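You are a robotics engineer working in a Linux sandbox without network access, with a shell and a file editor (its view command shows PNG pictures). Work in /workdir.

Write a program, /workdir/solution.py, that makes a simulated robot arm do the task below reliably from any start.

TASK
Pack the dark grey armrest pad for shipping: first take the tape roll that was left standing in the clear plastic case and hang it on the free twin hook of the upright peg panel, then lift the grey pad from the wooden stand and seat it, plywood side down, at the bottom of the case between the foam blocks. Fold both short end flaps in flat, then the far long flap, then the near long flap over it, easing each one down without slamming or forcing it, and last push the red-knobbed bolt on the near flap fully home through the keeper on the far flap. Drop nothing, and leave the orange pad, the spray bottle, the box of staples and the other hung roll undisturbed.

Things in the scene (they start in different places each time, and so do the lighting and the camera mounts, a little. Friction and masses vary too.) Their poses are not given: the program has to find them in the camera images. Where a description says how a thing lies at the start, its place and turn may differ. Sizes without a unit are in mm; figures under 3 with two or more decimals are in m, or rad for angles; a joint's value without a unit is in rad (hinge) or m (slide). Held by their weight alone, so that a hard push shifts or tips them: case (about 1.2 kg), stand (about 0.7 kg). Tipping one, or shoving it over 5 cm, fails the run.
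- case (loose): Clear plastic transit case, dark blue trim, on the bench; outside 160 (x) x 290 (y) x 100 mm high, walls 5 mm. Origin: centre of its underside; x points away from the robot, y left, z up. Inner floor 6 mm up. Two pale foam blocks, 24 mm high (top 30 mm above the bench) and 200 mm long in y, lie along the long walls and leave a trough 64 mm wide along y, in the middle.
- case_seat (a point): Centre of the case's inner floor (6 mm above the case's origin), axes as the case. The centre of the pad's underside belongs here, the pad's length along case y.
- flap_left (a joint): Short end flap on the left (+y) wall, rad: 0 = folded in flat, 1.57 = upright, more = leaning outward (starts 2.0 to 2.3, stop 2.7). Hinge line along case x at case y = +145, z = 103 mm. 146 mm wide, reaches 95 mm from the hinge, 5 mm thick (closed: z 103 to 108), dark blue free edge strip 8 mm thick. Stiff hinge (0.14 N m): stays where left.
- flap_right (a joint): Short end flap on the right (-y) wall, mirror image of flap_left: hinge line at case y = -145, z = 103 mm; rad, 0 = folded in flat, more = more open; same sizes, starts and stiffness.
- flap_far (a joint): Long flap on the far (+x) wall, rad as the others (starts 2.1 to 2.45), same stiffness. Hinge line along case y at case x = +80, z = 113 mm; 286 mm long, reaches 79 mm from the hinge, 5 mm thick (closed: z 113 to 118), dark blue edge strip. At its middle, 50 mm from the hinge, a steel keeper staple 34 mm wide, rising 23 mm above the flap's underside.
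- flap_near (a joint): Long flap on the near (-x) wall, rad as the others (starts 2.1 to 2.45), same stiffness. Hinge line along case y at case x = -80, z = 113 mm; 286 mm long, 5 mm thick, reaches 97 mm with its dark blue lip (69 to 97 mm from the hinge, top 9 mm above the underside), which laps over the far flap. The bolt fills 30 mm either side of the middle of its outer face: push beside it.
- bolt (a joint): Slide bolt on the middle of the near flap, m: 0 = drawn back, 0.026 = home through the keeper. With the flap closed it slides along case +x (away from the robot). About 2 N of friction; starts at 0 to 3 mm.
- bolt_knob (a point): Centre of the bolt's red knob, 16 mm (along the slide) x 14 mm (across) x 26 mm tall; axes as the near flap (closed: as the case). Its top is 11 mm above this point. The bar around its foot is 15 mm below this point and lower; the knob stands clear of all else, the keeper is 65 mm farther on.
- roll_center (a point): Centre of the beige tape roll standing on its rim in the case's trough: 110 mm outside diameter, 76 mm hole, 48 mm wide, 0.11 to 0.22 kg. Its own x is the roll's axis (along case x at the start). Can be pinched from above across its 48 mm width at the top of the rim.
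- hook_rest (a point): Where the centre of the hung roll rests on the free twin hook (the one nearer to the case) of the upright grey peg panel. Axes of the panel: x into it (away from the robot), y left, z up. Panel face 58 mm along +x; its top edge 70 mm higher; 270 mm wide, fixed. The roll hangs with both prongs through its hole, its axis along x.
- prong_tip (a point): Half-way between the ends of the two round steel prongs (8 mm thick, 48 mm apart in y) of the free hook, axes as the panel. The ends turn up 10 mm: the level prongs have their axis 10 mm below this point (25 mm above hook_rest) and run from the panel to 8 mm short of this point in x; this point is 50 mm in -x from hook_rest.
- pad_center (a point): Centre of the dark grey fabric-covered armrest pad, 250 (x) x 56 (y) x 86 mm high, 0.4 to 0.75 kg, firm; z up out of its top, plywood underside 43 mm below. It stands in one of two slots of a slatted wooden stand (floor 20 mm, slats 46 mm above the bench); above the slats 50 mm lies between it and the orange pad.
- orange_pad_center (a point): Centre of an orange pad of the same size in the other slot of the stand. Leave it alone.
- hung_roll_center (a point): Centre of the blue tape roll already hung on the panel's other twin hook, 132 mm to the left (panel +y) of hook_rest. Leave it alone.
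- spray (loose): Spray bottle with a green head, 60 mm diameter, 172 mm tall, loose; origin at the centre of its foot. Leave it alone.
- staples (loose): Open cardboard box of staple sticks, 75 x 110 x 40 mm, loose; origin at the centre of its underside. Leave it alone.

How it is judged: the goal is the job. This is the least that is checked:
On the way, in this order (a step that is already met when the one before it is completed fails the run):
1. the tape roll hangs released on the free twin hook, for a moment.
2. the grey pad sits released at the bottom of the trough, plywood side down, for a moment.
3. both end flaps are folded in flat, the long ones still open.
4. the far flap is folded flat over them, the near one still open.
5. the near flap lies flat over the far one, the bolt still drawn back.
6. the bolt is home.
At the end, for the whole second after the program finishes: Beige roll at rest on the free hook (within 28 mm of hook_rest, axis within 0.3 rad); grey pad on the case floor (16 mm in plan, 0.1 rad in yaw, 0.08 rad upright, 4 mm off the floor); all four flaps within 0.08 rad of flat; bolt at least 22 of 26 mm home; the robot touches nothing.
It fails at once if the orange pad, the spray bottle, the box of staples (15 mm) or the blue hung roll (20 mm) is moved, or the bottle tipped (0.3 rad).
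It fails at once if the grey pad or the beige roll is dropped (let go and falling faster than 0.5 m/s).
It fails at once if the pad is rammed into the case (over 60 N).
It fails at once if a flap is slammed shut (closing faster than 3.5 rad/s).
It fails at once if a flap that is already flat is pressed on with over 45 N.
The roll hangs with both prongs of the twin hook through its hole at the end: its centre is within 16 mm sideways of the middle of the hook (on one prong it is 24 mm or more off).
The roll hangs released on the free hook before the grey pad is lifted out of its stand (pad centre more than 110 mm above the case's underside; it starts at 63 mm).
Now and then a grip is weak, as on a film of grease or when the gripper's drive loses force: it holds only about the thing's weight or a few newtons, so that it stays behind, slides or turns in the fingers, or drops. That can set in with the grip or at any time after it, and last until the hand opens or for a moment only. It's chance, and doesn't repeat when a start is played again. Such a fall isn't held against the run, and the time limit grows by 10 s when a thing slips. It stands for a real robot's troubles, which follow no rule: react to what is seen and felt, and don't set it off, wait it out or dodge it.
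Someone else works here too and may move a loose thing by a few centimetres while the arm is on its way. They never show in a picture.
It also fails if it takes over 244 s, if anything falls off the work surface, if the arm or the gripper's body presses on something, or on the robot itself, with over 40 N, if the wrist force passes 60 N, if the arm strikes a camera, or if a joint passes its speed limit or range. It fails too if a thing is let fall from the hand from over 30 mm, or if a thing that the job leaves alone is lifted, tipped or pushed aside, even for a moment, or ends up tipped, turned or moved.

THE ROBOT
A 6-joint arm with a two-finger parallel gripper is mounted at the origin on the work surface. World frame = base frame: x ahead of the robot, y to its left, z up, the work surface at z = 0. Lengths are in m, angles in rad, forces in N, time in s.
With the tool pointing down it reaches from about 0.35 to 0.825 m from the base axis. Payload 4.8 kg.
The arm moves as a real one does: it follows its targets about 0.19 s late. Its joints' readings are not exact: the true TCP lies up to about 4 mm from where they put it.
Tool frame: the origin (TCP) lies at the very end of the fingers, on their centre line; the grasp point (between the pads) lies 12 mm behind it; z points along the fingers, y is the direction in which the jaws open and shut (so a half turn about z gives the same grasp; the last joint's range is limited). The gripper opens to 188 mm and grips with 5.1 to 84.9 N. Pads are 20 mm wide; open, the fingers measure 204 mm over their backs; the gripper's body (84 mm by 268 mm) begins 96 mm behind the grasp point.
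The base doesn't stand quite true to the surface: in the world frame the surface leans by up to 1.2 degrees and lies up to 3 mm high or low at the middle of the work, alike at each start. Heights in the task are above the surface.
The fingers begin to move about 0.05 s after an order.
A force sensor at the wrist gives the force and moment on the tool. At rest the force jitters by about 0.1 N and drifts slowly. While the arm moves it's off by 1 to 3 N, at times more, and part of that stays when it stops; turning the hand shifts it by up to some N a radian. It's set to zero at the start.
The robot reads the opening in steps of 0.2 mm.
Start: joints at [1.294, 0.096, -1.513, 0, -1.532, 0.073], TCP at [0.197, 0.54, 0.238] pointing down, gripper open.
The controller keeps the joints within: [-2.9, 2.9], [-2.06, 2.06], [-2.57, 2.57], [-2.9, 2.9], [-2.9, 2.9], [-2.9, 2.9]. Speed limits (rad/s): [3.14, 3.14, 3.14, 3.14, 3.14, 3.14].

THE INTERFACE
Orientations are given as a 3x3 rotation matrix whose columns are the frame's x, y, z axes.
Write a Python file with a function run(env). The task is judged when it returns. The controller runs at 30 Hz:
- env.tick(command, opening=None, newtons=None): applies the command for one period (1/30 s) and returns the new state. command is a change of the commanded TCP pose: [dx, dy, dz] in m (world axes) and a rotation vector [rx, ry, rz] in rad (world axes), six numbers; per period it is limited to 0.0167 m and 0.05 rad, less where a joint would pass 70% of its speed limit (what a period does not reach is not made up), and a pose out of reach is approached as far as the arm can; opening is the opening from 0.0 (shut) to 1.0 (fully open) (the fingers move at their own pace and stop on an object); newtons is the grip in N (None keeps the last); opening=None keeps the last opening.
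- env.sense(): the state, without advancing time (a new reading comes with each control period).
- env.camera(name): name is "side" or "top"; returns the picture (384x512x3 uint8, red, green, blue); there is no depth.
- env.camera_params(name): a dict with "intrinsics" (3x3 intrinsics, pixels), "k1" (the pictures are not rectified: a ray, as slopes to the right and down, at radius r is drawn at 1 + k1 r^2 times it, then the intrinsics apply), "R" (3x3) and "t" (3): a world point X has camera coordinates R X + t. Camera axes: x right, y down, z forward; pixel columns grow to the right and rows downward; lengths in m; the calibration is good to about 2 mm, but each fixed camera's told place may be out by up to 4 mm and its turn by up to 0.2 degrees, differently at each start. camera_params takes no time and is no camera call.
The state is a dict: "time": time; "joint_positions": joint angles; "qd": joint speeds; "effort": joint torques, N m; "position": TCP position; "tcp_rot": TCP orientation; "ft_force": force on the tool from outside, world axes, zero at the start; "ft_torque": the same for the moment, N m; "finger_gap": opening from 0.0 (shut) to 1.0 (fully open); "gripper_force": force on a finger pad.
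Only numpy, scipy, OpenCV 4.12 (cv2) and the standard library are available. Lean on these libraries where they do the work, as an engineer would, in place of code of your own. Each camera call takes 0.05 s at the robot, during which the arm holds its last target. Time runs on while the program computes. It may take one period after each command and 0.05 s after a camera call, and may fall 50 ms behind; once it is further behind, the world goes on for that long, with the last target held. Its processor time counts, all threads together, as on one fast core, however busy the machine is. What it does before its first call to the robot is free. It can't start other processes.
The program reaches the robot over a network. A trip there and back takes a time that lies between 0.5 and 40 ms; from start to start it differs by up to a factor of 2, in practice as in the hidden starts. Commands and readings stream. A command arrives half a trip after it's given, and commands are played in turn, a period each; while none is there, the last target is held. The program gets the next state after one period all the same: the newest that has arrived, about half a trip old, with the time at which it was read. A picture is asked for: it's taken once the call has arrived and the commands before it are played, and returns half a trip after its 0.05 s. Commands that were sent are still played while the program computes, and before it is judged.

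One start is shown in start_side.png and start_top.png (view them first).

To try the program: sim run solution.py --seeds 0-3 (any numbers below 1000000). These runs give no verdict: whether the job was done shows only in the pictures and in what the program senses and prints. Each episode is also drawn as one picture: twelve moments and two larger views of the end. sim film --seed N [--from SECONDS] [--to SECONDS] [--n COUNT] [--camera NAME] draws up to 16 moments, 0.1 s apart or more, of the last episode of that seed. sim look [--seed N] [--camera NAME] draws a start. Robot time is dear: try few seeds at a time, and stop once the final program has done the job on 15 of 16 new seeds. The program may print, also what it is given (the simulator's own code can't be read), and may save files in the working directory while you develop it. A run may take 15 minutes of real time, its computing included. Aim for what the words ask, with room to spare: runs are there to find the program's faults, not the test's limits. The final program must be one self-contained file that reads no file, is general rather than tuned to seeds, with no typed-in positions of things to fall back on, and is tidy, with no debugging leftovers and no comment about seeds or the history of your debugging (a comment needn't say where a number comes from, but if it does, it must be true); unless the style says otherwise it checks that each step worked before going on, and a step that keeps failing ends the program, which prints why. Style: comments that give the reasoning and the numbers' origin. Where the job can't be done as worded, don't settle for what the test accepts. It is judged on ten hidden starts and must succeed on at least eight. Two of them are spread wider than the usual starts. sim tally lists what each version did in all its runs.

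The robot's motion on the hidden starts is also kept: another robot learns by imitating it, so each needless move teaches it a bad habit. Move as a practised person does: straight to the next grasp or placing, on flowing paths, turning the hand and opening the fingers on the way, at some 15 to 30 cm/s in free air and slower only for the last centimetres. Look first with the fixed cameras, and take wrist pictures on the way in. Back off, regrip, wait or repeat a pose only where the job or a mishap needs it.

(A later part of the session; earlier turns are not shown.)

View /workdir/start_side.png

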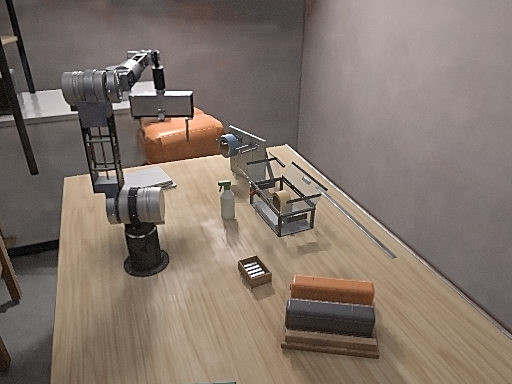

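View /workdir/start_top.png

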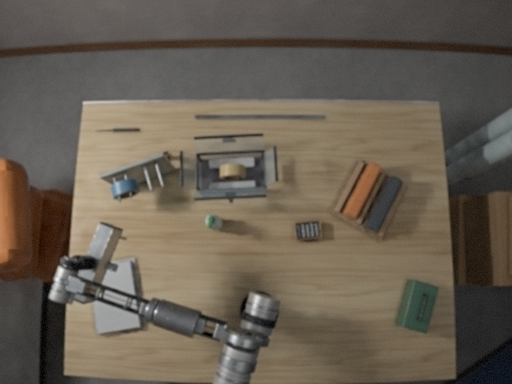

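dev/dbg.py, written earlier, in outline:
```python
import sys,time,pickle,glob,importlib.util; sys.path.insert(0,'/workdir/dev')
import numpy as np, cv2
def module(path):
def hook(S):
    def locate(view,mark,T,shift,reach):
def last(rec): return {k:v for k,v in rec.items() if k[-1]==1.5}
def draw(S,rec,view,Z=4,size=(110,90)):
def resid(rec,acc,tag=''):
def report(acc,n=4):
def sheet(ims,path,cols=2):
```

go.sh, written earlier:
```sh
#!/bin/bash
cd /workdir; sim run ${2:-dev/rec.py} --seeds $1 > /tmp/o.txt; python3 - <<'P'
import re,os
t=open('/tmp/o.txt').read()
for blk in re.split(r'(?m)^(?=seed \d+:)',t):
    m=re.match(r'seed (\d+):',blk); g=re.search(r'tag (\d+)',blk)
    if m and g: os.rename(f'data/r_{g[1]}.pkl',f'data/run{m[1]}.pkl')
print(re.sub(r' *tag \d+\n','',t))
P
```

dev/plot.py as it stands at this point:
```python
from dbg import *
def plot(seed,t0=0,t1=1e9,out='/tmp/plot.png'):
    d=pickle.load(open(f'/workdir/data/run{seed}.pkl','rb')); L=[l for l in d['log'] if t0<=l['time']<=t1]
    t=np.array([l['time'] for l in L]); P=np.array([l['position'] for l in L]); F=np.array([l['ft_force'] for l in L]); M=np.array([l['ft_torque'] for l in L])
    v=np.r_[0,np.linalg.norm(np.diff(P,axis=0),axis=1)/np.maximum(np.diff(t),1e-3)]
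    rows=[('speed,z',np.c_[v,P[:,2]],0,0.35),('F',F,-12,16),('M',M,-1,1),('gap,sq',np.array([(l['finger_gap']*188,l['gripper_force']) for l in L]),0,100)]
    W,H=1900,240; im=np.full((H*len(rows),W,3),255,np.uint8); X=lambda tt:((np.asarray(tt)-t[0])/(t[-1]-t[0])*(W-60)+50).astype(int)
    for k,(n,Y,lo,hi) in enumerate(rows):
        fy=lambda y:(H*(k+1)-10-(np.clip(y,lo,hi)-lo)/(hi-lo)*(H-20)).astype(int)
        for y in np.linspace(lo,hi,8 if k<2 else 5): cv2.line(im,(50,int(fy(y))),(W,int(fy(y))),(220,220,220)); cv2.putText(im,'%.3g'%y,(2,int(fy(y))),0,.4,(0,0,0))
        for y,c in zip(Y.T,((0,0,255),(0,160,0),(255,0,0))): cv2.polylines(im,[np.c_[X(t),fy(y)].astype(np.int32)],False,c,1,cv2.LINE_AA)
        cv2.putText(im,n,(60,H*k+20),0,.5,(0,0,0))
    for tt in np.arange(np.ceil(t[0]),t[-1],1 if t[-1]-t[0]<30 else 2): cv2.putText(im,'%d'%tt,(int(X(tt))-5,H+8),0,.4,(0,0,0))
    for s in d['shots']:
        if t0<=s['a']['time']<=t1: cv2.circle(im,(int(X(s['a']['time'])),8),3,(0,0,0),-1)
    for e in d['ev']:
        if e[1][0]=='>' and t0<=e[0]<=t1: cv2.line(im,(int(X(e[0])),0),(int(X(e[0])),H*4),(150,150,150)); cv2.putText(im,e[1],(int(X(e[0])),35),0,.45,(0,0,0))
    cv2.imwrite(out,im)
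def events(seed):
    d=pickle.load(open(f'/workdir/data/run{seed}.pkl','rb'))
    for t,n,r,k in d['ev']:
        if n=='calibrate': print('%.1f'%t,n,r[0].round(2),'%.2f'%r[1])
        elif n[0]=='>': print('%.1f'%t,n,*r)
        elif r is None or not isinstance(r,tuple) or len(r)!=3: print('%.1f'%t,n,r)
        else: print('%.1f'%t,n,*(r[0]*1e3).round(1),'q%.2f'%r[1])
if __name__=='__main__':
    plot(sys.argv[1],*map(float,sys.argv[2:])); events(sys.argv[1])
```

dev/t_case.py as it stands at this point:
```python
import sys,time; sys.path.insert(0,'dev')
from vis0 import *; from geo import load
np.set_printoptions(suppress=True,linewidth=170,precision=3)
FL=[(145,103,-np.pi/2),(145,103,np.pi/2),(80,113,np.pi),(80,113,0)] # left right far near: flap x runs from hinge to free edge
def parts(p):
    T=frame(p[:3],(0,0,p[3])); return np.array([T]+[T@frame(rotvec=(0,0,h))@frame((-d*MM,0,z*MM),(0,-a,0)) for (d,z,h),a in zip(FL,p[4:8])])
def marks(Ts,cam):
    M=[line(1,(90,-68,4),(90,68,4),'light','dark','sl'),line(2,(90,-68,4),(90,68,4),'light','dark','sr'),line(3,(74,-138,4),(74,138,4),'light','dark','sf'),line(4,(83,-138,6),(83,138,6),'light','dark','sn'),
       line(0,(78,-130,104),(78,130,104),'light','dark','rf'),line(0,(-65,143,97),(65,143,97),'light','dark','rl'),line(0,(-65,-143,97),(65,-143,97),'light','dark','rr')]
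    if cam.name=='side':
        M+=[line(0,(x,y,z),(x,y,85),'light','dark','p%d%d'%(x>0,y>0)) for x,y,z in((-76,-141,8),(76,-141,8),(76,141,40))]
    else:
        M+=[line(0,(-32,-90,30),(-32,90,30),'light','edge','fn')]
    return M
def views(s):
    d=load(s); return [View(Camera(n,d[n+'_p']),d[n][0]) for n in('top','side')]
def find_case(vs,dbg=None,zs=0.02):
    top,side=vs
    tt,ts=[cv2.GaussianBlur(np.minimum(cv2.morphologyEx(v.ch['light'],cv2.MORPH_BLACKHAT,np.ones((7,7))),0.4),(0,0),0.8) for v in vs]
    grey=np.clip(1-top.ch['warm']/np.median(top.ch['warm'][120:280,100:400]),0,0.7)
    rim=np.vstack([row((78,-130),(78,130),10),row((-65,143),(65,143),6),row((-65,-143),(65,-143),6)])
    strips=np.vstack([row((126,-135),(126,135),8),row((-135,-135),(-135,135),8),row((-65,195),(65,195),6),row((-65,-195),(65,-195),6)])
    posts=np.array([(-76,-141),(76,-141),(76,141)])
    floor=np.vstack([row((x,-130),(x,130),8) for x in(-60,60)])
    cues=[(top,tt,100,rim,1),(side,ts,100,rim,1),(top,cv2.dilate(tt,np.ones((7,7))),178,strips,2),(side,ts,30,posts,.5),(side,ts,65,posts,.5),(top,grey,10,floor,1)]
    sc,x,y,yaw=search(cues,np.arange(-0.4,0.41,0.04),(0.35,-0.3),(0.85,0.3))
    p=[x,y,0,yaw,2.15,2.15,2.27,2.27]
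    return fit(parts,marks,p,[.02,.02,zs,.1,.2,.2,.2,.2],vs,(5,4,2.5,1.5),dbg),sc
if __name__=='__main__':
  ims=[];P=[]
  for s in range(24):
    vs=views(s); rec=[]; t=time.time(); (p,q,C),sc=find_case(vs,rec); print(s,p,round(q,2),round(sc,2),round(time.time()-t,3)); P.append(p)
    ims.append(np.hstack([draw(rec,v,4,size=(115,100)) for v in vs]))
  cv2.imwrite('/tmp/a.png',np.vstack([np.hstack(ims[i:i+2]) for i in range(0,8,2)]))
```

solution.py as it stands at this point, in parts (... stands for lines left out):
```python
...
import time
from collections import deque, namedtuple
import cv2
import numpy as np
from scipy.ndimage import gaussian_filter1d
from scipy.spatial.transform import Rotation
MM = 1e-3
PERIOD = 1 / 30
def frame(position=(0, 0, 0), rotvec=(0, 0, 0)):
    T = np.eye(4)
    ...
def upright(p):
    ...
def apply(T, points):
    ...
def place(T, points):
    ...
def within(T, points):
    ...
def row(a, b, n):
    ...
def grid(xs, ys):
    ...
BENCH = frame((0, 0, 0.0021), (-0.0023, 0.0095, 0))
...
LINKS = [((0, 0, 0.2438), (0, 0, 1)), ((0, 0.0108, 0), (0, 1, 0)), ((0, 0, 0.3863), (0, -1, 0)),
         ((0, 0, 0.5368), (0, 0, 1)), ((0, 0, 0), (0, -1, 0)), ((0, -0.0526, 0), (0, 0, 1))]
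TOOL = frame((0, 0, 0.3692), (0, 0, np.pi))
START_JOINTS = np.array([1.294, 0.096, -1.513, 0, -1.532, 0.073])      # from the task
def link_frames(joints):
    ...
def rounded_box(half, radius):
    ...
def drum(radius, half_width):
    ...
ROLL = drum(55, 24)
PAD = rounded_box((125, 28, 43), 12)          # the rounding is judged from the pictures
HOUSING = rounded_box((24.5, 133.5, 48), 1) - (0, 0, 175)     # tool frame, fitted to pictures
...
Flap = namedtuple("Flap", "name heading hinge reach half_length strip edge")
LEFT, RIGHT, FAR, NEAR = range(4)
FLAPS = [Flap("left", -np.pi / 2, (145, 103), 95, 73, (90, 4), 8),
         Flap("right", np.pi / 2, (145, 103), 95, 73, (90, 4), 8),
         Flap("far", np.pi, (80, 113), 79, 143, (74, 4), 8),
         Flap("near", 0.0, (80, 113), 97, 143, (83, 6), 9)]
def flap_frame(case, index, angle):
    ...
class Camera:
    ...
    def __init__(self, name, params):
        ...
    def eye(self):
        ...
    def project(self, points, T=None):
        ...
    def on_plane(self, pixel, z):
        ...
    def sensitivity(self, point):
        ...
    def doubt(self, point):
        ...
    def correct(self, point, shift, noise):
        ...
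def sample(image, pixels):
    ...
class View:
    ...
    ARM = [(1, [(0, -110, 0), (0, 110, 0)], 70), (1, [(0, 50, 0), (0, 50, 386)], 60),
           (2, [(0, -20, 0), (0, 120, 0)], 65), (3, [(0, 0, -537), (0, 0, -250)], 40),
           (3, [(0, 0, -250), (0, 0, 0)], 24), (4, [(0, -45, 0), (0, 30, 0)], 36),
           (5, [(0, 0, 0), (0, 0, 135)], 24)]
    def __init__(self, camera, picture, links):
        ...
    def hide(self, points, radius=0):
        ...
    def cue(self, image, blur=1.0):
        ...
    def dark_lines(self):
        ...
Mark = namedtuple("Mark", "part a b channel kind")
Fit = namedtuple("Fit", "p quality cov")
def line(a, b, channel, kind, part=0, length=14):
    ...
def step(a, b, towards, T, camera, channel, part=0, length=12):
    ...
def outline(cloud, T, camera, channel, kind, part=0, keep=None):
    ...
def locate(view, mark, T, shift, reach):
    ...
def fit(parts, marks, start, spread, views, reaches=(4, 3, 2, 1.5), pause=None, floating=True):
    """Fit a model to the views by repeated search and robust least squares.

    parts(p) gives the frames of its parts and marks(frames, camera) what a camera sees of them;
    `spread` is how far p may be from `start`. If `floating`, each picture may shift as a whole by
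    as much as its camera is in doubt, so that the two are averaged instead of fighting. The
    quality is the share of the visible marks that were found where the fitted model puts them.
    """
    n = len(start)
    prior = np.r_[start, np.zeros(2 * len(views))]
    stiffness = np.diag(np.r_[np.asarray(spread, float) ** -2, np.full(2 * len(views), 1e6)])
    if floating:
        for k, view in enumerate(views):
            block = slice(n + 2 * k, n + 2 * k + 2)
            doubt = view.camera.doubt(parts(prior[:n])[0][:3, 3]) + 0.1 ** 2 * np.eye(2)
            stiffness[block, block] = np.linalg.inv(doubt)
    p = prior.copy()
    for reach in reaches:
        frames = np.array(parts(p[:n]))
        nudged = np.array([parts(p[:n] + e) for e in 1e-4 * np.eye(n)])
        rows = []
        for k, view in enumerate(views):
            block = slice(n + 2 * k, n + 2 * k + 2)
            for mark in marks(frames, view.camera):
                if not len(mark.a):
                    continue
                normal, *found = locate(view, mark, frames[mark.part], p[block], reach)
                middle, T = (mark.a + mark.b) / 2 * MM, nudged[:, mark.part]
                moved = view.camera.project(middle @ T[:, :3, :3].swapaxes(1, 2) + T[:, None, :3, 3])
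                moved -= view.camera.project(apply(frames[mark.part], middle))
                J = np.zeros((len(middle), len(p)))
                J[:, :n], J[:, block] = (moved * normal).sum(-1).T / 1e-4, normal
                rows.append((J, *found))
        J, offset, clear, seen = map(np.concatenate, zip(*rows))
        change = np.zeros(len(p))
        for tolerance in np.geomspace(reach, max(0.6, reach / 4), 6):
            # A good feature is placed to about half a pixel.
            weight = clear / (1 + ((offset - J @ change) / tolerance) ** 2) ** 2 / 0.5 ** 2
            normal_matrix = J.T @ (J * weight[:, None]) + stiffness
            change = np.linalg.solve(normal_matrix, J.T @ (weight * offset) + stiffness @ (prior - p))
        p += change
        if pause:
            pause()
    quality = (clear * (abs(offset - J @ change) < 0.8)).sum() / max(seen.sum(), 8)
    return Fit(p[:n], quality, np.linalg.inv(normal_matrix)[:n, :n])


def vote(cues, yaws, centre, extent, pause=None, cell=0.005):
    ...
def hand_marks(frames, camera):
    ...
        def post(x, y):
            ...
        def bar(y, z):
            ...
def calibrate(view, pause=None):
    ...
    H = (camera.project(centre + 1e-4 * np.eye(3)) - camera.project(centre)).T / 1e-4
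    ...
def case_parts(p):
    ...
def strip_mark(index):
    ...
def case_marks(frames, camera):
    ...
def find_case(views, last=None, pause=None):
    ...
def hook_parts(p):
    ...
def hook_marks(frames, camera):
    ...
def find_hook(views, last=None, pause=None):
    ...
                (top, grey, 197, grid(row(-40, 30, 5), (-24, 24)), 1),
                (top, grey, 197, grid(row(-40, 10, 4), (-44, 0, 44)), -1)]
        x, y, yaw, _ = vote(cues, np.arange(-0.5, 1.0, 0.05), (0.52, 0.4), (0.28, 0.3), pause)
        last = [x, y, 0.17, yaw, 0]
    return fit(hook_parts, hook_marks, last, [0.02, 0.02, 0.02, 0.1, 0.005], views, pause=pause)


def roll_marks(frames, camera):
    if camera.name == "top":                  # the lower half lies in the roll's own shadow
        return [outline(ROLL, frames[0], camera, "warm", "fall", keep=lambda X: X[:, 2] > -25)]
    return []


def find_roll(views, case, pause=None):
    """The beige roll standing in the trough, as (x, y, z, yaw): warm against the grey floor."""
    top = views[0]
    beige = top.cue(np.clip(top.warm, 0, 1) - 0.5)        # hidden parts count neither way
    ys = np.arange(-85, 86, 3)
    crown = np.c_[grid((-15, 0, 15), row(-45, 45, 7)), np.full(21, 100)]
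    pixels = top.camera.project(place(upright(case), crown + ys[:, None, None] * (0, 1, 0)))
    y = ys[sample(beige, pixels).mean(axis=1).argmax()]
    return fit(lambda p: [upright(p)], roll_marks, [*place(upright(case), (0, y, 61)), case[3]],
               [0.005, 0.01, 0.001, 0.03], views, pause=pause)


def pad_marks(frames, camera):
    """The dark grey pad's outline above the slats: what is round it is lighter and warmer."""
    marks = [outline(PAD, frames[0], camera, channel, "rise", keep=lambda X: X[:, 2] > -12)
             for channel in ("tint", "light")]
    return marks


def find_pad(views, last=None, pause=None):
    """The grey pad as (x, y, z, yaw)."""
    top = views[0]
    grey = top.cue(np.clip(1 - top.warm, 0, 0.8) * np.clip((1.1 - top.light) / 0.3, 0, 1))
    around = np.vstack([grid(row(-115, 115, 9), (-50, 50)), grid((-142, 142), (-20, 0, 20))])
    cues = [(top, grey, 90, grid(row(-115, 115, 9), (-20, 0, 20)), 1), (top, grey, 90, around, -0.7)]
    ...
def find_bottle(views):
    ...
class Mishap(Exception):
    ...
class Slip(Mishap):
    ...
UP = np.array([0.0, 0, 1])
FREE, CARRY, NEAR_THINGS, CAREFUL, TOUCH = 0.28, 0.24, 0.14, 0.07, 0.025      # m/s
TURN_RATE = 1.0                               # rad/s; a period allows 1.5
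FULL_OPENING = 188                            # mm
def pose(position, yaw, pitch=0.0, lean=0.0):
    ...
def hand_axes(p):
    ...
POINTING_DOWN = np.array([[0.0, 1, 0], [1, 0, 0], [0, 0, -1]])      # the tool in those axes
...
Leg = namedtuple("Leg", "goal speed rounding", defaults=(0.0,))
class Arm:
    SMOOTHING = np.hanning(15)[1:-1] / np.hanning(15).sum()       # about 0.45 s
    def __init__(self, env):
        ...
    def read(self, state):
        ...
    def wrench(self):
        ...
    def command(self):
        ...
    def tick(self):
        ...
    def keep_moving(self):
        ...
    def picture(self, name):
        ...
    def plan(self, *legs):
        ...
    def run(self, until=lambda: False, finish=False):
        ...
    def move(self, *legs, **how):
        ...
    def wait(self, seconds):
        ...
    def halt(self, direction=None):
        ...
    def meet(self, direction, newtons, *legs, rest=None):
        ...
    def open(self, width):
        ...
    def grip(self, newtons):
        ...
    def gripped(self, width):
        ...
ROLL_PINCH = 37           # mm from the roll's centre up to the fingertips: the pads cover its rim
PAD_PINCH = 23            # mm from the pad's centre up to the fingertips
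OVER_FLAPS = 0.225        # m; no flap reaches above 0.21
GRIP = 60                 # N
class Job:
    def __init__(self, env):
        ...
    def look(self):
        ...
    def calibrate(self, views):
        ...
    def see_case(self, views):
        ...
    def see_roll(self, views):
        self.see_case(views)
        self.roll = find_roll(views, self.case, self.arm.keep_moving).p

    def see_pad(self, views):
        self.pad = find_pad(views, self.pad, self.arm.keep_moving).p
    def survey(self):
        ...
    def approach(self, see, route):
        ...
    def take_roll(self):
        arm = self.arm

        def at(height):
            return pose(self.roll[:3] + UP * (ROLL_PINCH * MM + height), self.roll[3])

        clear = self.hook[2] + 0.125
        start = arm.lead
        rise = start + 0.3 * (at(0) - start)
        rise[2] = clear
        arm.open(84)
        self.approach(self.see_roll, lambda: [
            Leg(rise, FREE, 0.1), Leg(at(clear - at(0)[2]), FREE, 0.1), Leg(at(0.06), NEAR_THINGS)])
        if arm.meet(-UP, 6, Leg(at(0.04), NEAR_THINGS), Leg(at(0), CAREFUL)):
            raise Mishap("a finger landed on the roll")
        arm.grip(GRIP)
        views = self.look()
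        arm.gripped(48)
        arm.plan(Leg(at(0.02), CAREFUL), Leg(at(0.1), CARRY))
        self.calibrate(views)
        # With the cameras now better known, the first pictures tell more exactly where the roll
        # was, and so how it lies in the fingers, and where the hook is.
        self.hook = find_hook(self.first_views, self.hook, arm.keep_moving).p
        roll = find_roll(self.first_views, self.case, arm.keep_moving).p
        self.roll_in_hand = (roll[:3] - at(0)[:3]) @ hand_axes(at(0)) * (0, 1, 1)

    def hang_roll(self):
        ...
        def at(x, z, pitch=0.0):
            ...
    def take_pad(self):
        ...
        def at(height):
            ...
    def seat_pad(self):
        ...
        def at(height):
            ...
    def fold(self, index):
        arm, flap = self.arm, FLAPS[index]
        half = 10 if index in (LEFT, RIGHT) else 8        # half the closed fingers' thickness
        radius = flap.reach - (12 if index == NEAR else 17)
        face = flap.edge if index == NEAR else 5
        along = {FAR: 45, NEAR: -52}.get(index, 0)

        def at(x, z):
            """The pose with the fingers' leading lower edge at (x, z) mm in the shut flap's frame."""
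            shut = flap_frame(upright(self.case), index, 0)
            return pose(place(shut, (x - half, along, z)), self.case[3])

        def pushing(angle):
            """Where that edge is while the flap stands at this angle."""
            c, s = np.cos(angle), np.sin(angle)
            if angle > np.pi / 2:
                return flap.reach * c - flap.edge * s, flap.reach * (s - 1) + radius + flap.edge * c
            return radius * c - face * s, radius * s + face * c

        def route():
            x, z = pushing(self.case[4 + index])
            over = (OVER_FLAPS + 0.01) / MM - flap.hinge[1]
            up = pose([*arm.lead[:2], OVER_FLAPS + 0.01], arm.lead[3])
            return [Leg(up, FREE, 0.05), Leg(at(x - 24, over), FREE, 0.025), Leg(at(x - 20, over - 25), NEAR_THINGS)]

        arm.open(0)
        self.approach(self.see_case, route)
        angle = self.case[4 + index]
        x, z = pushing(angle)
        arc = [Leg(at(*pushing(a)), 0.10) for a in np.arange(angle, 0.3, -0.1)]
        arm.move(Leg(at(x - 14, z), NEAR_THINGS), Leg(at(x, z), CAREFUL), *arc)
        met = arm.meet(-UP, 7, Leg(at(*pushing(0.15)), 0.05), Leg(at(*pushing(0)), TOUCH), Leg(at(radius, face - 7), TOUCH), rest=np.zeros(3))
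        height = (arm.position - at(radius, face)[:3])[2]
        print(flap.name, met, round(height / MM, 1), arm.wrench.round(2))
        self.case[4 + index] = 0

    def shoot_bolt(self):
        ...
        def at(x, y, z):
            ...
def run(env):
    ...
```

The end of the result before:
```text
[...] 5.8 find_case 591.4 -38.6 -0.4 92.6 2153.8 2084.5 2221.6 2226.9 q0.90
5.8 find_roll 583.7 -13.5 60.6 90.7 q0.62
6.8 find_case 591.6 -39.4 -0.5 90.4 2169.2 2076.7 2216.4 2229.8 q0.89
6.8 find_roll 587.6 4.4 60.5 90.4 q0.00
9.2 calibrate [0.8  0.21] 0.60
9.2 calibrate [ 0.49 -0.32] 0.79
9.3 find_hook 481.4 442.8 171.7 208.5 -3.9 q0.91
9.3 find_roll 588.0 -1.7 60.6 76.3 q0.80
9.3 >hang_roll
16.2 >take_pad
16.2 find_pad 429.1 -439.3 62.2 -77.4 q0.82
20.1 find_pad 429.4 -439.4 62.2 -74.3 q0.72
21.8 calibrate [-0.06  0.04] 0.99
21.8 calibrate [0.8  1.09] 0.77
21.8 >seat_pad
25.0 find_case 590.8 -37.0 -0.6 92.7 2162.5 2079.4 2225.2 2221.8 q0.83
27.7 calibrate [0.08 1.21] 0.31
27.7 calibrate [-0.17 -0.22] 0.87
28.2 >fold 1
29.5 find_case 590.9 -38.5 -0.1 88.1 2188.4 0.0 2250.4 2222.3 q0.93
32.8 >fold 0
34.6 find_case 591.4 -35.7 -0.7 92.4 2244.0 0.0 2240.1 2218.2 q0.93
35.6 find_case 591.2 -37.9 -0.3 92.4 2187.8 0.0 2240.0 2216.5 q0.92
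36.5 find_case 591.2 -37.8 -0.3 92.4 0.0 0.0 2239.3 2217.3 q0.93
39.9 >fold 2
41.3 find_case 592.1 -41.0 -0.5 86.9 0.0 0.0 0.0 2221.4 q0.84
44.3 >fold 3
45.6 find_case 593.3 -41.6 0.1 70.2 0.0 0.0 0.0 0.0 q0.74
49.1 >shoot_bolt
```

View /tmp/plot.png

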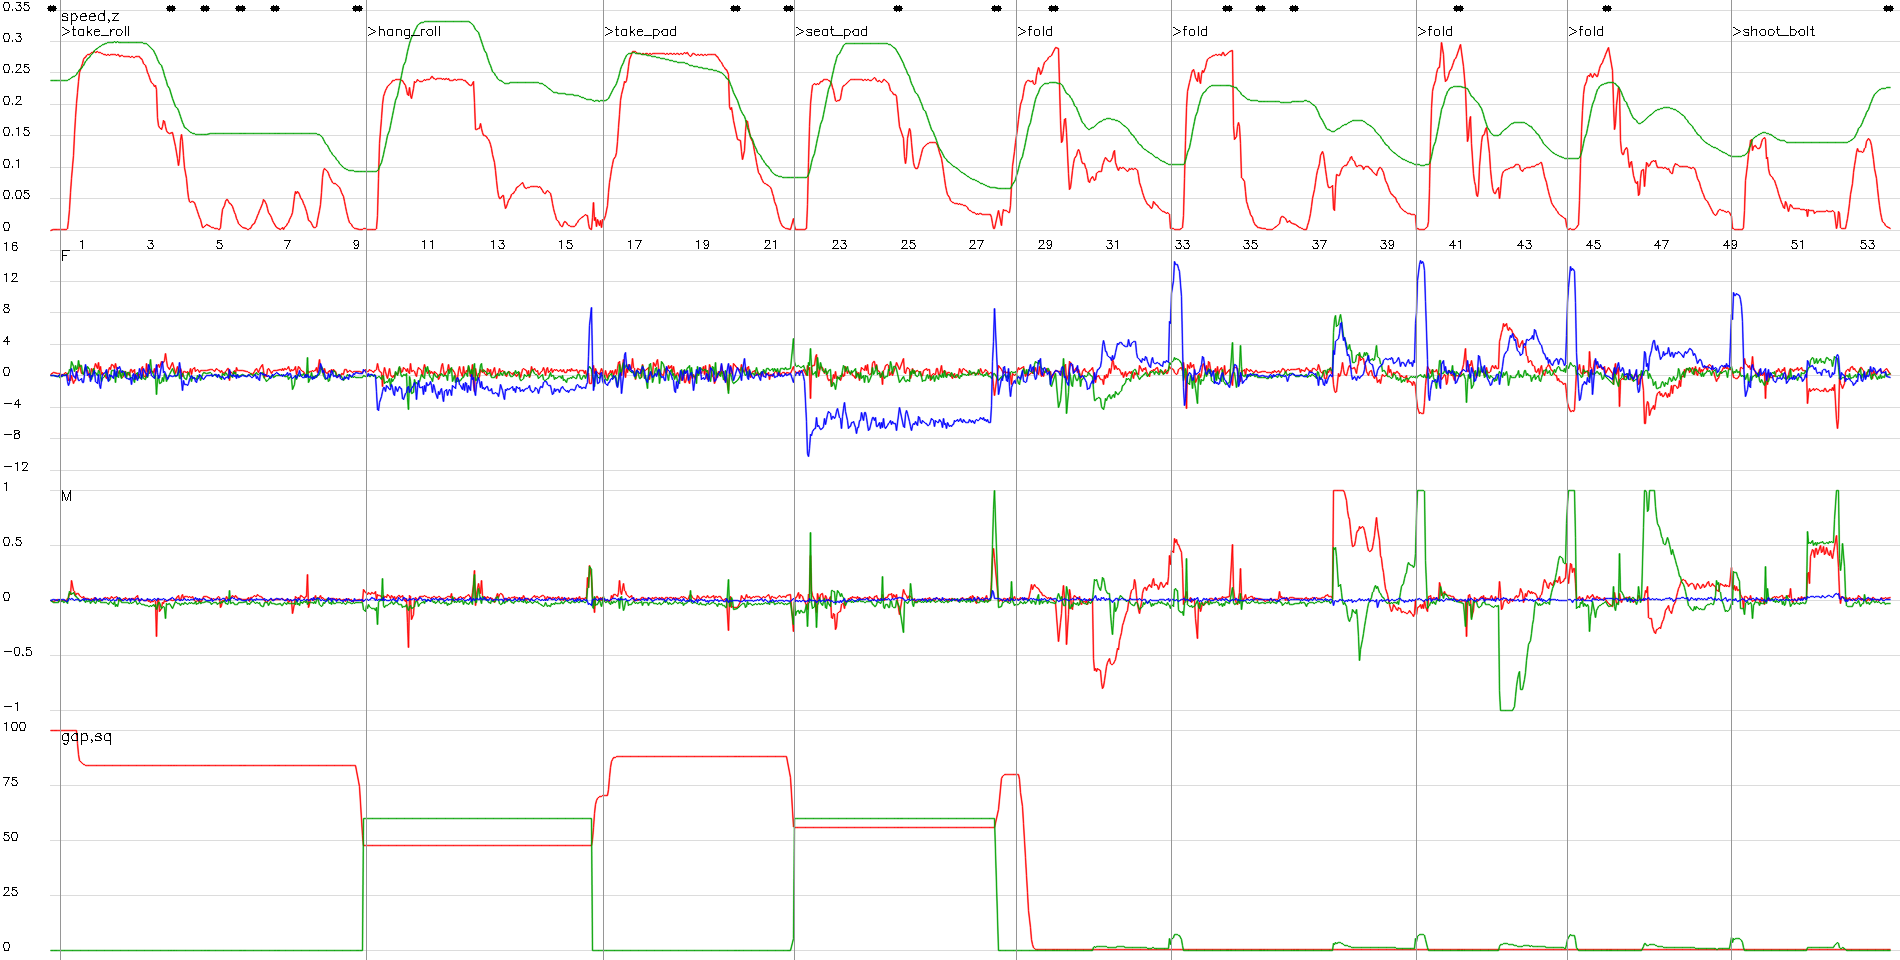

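```bash
cd /workdir; python3 - <<'E'
s=open('solution.py').read()
a=s.index("def roll_marks"); b=s.index("def pad_marks")
s=s[:a]+'''def roll_marks(frames, camera):
    """The beige roll in the case. Its lower half lies in shadow or behind the walls."""
    T = frames[0]
    if camera.name == "top":                  # warm against the grey floor
        return [outline(ROLL, T, camera, "warm", "fall", keep=lambda X: X[:, 2] > -25)]
    hole = drum(38, 0) + (24 * np.sign(within(T, camera.eye)[0]), 0, 0)
    return [outline(ROLL, T, camera, "light", "edge", keep=lambda X: X[:, 2] > 5),
            outline(hole, T, camera, "light", "rise", keep=lambda X: X[:, 2] > -10)]


def find_roll(views, case, pause=None):
    """The beige roll standing in the trough, as (x, y, z, yaw)."""
    def standing(y):
        return [*place(upright(case), (0, y, 61)), case[3]]

    def agreement(y):
        T = upright(standing(y))
        return sum(locate(view, mark, T, 0, 1)[2].sum()
                   for view in views for mark in roll_marks([T], view.camera))

    y = max(np.arange(-84, 85, 6), key=agreement)
    return fit(lambda p: [upright(p)], roll_marks, standing(y), [0.004, 0.01, 0.001, 0.03],
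               views, (2.5, 2, 1.5), pause)


'''+s[b:]
s=s.replace("return flap.reach * c - flap.edge * s, flap.reach * (s - 1) + radius + flap.edge * c","return (flap.reach * c - flap.edge * s,\n                        flap.reach * (s - 1) + radius + (flap.edge + 22) * c)")
s=s.replace("arm.move(Leg(at(x - 14, z), NEAR_THINGS), Leg(at(x, z), CAREFUL), *arc)","arm.move(Leg(at(x - 14, z - 10), NEAR_THINGS), Leg(at(x, z), CAREFUL), *arc)")
open('solution.py','w').write(s)
E
cat > dev/replay.py <<'E'
from dbg import *
def load(seed): return pickle.load(open(f'/workdir/data/run{seed}.pkl','rb'))
def looks(S,d,cams=None):
    cams=cams or {n:S.Camera(n,d[n+'_p']) for n in('top','side')}; off=d['s0']['joint_positions']-S.START_JOINTS; out=[]
    for i in range(0,len(d['shots'])-1,2):
        out.append((d['shots'][i]['a']['time'],[S.View(cams[s['n']],s['im'],S.link_frames((s['a']['joint_positions']+s['b']['joint_positions'])/2-off)) for s in d['shots'][i:i+2]]))
    return out
E
python3 - <<'E'
import sys; sys.path.insert(0,'dev')
from replay import *
S=module('solution.py'); rec=hook(S); L=looks(S,load(4)); [S.calibrate(v) for v in L[0][1]]; c=S.find_case(L[0][1]).p; ims=[]
for t,vs in L[:6]:
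    rec.clear(); t0=time.time(); r=S.find_roll(vs,c); print(t,r.p*1e3,r.quality,np.sqrt(np.diag(r.cov))*1e3,time.time()-t0); ims.append(np.hstack([draw(S,rec,v,8,(50,40)) for v in vs]))
for s in range(24):
    vs=static(S,s); [S.calibrate(v) for v in vs]; c=S.find_case(vs).p
    r=S.find_roll(vs,c); rec.clear(); r2=S.find_roll(vs[1:],c); print(s,S.within(S.upright(c),[r.p[:3],r2.p[:3]]).round(1).ravel(),round(r.quality,2),round(r2.quality,2))
    if s<8: ims.append(np.hstack([draw(S,rec,v,8,(50,40)) for v in vs]))
sheet(ims,'/tmp/a.png')
E
```

View /tmp/a.png

```text
0.025 [589.371  -4.946  60.293  90.739] 0.8484848484848485 [ 1.442  1.69   0.932 18.71 ] 0.036621809005737305
3.5 [586.869 -14.339  61.121  95.569] 0.8225724593452786 [ 1.75   1.843  0.936 21.102] 0.0390162467956543
4.5 [589.772  -7.911  60.541  97.011] 0.8343024253845215 [ 2.135  3.298  0.979 22.588] 0.03664970397949219
5.5417 [588.056 -11.405  60.856  97.874] 0.6865865458612856 [ 1.866  1.923  0.935 21.411] 0.041742801666259766
6.55 [587.136 -21.143  60.598  78.436] 0.5657867951826616 [ 1.974  2.201  0.947 23.025] 0.0367889404296875
8.95 [587.893 -13.428  60.446  94.5  ] 0.8067873091924758 [ 1.803  2.064  0.953 22.094] 0.038887739181518555
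0 [ 0.1 47.3 61.4  0.7 50.8 61.1] 0.71 0.88
1 [ 0.  -5.3 60.8  1.8 -7.  61.1] 0.69 0.71
2 [ 1.8 34.2 61.1  1.  33.4 61.2] 0.7 0.84
3 [ 2.7  6.6 60.7  1.5  2.5 61.1] 0.8 0.85
4 [ 1.7 35.6 60.7  1.2 32.2 61.1] 0.88 0.89
5 [  4.2 -44.   61.1   2.8 -49.9  61.1] 0.62 0.62
6 [ 4.2 23.1 61.   2.3 21.7 61.1] 0.76 0.78
7 [ 1.5 53.3 60.8 -0.9 50.  61. ] 0.84 0.82
8 [-0.9 -6.5 61.4 -0.1 -2.  61. ] 0.81 0.95
9 [  2.8 -23.8  61.1   1.7 -23.8  61.1] 0.6 0.76
10 [ -0.1 -22.9  60.5  -0.3 -26.8  61. ] 0.81 0.82
11 [-0.6 57.6 60.9 -0.8 56.8 61. ] 0.78 0.82
12 [ -0.6 -26.4  60.8   0.5 -28.1  61. ] 0.69 0.76
13 [-1.8 57.9 60.9 -2.1 58.6 60.9] 0.78 0.82
14 [ 3.   7.  61.1  2.2  7.1 61.1] 0.88 0.94
15 [  1.4 -41.4  61.3   0.5 -40.   61.1] 0.84 0.75
16 [  2.5 -56.1  61.4   3.7 -53.4  61.2] 0.72 0.73
17 [-0.5 -6.5 60.8  0.1 -7.9 61. ] 0.81 0.78
18 [ 2.7  7.8 61.1  3.2  7.5 61.2] 0.65 0.71
19 [-0.1 37.6 61.1  1.3 38.  61.1] 0.79 0.85
20 [  0.8 -42.5  60.9   1.4 -43.9  61.1] 0.76 0.68
21 [ 1.2 61.6 61.  -0.9 61.  61. ] 0.79 0.89
22 [ 1.2 64.5 60.9 -0.6 63.3 61. ] 0.81 0.87
23 [-1.2 39.8 61.6 -0.2 44.3 61.2] 0.7 0.78
```

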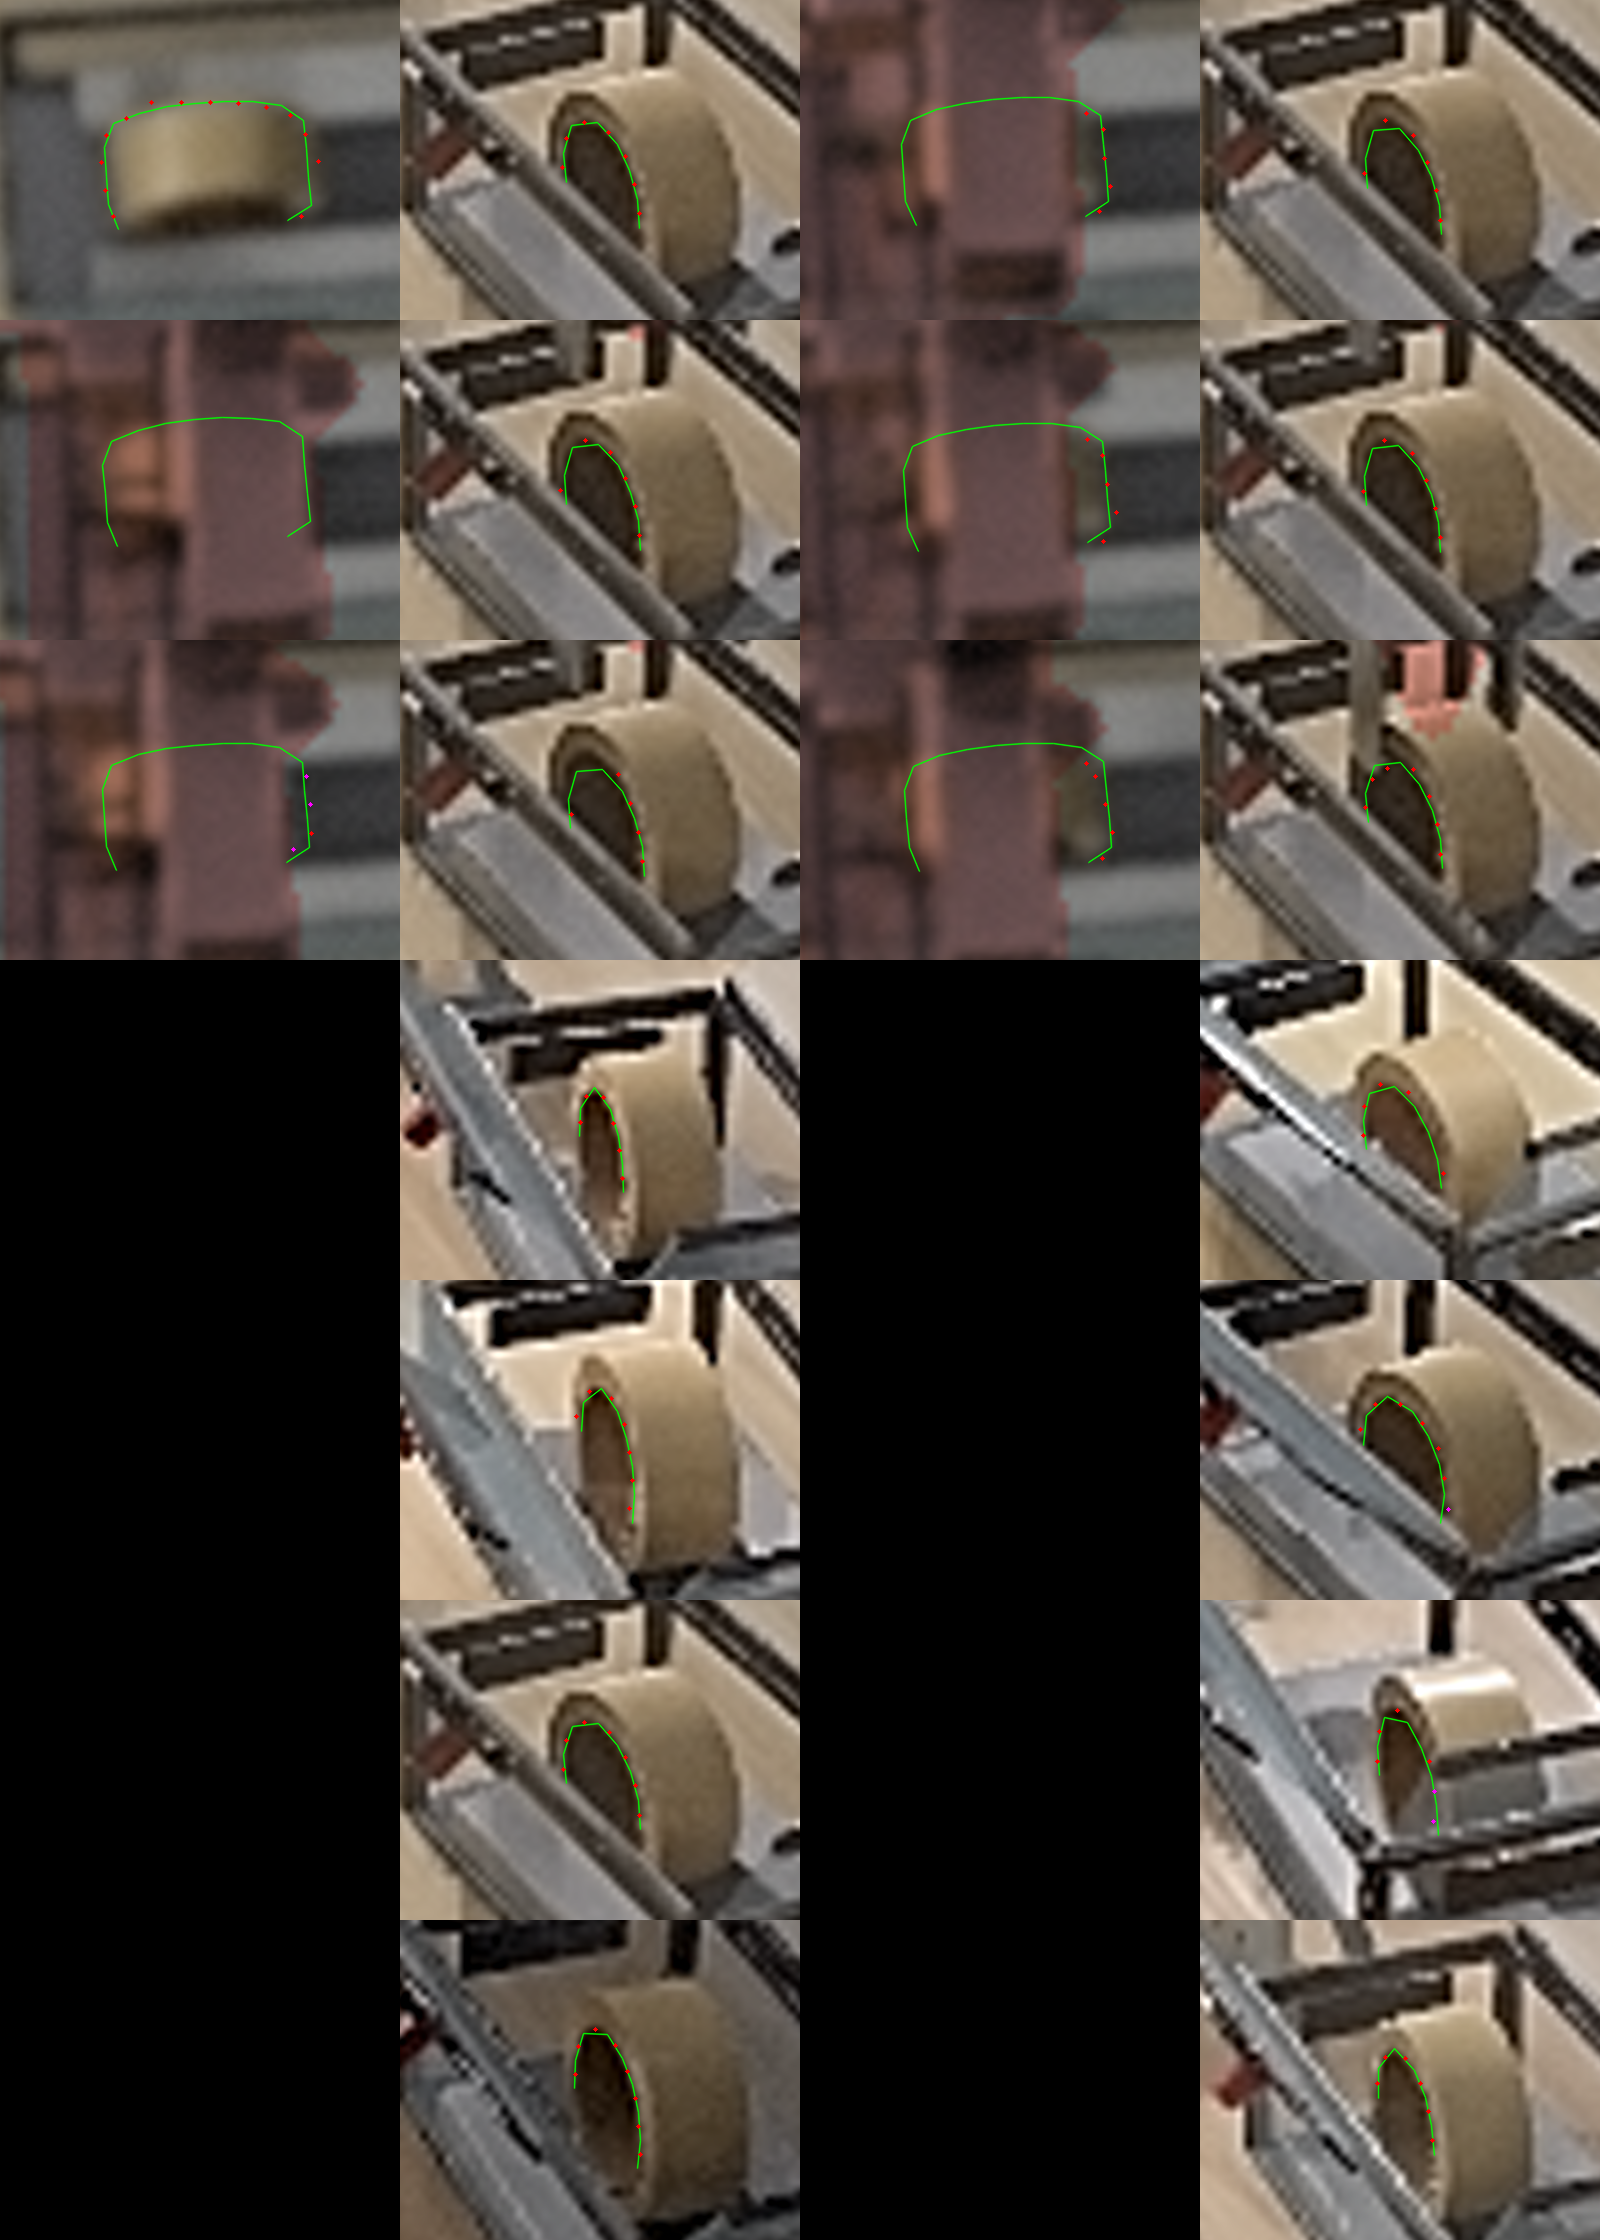

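```bash
cd /workdir; sed -i 's/np.geomspace(reach, max(0.6, reach \/ 4), 6)/np.geomspace(1.5 * reach, 0.7 * reach, 5)/' solution.py; python3 - <<'E'
import sys; sys.path.insert(0,'dev')
from replay import *
S=module('solution.py'); rec=hook(S); L=looks(S,load(4))
a=L[0][1][1].picture[195:235,270:320].astype(int); 
print([np.abs(l[1][1].picture[195:235,270:320]-a).mean().round(1) for l in L[:6]])
def var(ch,keep,R=55): return lambda F,c:[S.outline(S.drum(R,24),F[0],c,x,'fall',keep=lambda X:X[:,2]>keep) for x in ch]
def hole(F,c): return [S.outline(S.drum(38,0)+(-24,0,0),F[0],c,'light','rise',keep=lambda X:X[:,2]>-10)]
def sil(F,c): return [S.outline(S.ROLL,F[0],c,'light','edge',keep=lambda X:X[:,2]>5)]
R=[];acc={}
for s in range(24):
    vs=static(S,s); [S.calibrate(v) for v in vs]; c=S.find_case(vs).p; r=S.find_roll(vs,c).p; o=[S.within(S.upright(c),r[:3])[1]]
    for k,(v,m) in enumerate(((0,var(['warm'],-25)),(0,var(['tint'],-25)),(0,var(['warm','tint'],-25)),(0,var(['light'],-25)),(1,hole),(1,sil))):
        rec.clear(); f=S.fit(lambda p:[S.upright(p)],m,r,[.002,.01,.001,.02],[vs[v]],(3,2,1.5),floating=False); o.append(S.within(S.upright(c),f.p[:3])[1])
        for key,x in last(rec).items():
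            side=abs((x[1].a+x[1].b)[:,1]/2)>45
            if side.any(): acc.setdefault((k,key[2]),[]).append(np.median(x[5][side]))
    R.append(o); print(s,np.round(o,1))
R=np.array(R); D=R-np.median(R,1)[:,None]; print(D.mean(0),D.std(0)); print({k:np.median(v).round(2) for k,v in acc.items()})
E
```

```text
[np.float64(0.0), np.float64(3.6), np.float64(4.4), np.float64(3.9), np.float64(4.4), np.float64(7.4)]
0 [48.2 56.3 52.1 51.9 51.9 51.7 50.2]
1 [-5.2 -3.6 -6.9 -6.4 -7.  -4.2 -8.3]
2 [32.1 32.2 27.9 27.9 27.1 36.4 47. ]
3 [ 6.5  8.2 -0.4 -0.4 -1.   4.7  3.3]
4 [35.9 37.1 32.2 33.2 31.  35.9 32.9]
5 [-44.8 -44.1 -47.6 -47.5 -48.8 -42.6 -48.5]
6 [22.6 22.7 16.7 16.9 16.6 24.9 22.2]
7 [52.9 53.2 45.  45.3 45.2 55.5 50.8]
8 [-6.4 -8.  -3.1 -3.5 -3.2 -1.4 -4. ]
9 [-19.3 -16.6 -26.1 -25.8 -26.3 -20.1 -23. ]
10 [-23.2 -20.9 -29.3 -29.4 -30.1 -25.7 -26.2]
11 [57.6 57.9 53.1 53.9 53.  61.2 56.6]
12 [-24.7 -22.6 -30.2 -30.1 -31.2 -24.9 -27.6]
13 [57.8 57.8 55.8 56.8 54.2 62.9 56.3]
14 [7.9 8.2 7.5 7.6 7.1 9.  7.1]
15 [-41.3 -42.2 -41.8 -41.9 -42.  -37.  -40.4]
16 [-55.1 -56.2 -53.5 -54.  -54.2 -48.9 -55.3]
17 [ -5.9  -4.4 -12.8 -13.5 -12.7  -5.1  -9.3]
18 [ 8.5 17.1 10.2  9.9  9.1 11.5  7. ]
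19 [37.3 37.2 28.  28.2 27.  36.7 37.6]
20 [-42.3 -41.7 -50.7 -50.4 -50.6 -44.  -42.1]
21 [61.  60.3 58.1 58.6 57.2 64.6 61. ]
22 [64.6 64.5 59.8 60.8 59.6 67.6 63.5]
23 [39.3 37.1 43.1 43.4 42.8 44.9 42.9]
[ 0.838  1.902 -2.383 -2.192 -2.886  2.903  0.391] [2.081 3.135 2.509 2.46  2.463 1.786 3.176]
{(0, 'warm'): np.float64(0.14), (1, 'tint'): np.float64(-0.11), (2, 'warm'): np.float64(0.45), (2, 'tint'): np.float64(-0.16), (3, 'light'): np.float64(0.08), (5, 'light'): np.float64(-0.08)}
```

```bash
cd /workdir; python3 - <<'E'
s=open('solution.py').read()
s=s.replace('''        return [outline(ROLL, T, camera, "warm", "fall", keep=lambda X: X[:, 2] > -25)]''','''        return [outline(ROLL, T, camera, channel, "fall", keep=lambda X: X[:, 2] > -25)
                for channel in ("warm", "tint")]''')
s=s.replace('''        self.see_case(views)
        self.roll = find_roll(views, self.case, self.arm.keep_moving).p
''','''        self.see_case(views)
        roll = find_roll(views, self.case, self.arm.keep_moving).p
        if self.roll is None or np.linalg.norm((roll - self.roll)[:2]) > 0.009:
            self.roll, self.roll_views = roll, views
''').replace("roll = find_roll(self.first_views, self.case","roll = find_roll(self.roll_views, self.case")
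open('solution.py','w').write(s)
E
time dev/go.sh 0-3
```

```text
seed 0: ran (28.47 s)
  peaks (forces smoothed over 0.04 s; joint_speed as a share of its limit): {'wrist_N': 22.72, 'joint_speed': 0.2}
  printed:
    11.2 hung at [ 1.2 -2.1  4.3] [-0.73 -1.29  0.27 -0.38 -0.02 -0.06]
    21.2 pad gripped [ 0.75 -1.1   0.26  0.17  0.02 -0.01] 55.63764880952381
    26.0 seated True [ 2.5 -7.6 97.2] [-1.58 -5.41  3.9  -0.4   0.53 -0.05]
    26.0 Stopped at 26.0 s: the pad did not reach the floor
seed 1: ran (29.51 s)
  peaks (forces smoothed over 0.04 s; joint_speed as a share of its limit): {'wrist_N': 22.54, 'joint_speed': 0.25}
  printed:
    11.6 hung at [ 0.  -1.2 -0.8] [ 0.68 -0.45 -0.39 -0.19 -0.04  0.  ]
    22.0 pad gripped [-0.69  0.77  0.1   0.07  0.02 -0.  ] 55.63764880952381
    27.0 seated True [ 1.4 -5.  94.2] [ 1.3  -6.74  5.36 -0.76  0.09 -0.03]
    27.0 Stopped at 27.0 s: the pad did not reach the floor
seed 2: ran (16.65 s)
  peaks (forces smoothed over 0.04 s; joint_speed as a share of its limit): {'wrist_N': 13.76, 'joint_speed': 0.22}
  printed:
    14.1 Stopped at 14.1 s: the roll met a prong
seed 3: ran (55.2 s, 0.06 s of it while the program computed)
  peaks (forces smoothed over 0.04 s; joint_speed as a share of its limit): {'wrist_N': 13.83, 'joint_speed': 0.33}
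  printed:
    11.6 hung at [ 1.7 -4.1  4.9] [-0.31 -0.87 -0.04 -0.25 -0.07 -0.03]
    19.9 pad gripped [ 0.51 -0.27  0.11  0.03 -0.02 -0.01] 55.63764880952381
    25.9 seated True [ 0.3 -0.3 78.9] [-0.81 -0.07 -0.94  0.05  0.34  0.  ]
    31.2 right True -0.1 [0.15 0.28 3.36 0.12 0.   0.  ]
    38.5 left True -0.0 [-0.41  1.5   2.96  0.41  0.09 -0.01]
    43.5 far True -0.5 [-0.22  1.53  2.62  0.45  0.01 -0.01]
    49.1 near True -0.8 [ 0.66  0.03  2.66  0.07 -0.09  0.  ]
    52.2 bolt True [-25.3   0.2 142.6] [-3.63  2.22  0.62  0.53  0.8   0.02]
seed 0 drawn, picture: /workdir/pics/film_33_0.png
seed 1 drawn, picture: /workdir/pics/film_33_1.png
seed 2 drawn, picture: /workdir/pics/film_33_2.png
seed 3 drawn, picture: /workdir/pics/film_33_3.png
4 run


real	1m7.242s
user	0m0.060s
sys	0m0.012s
```

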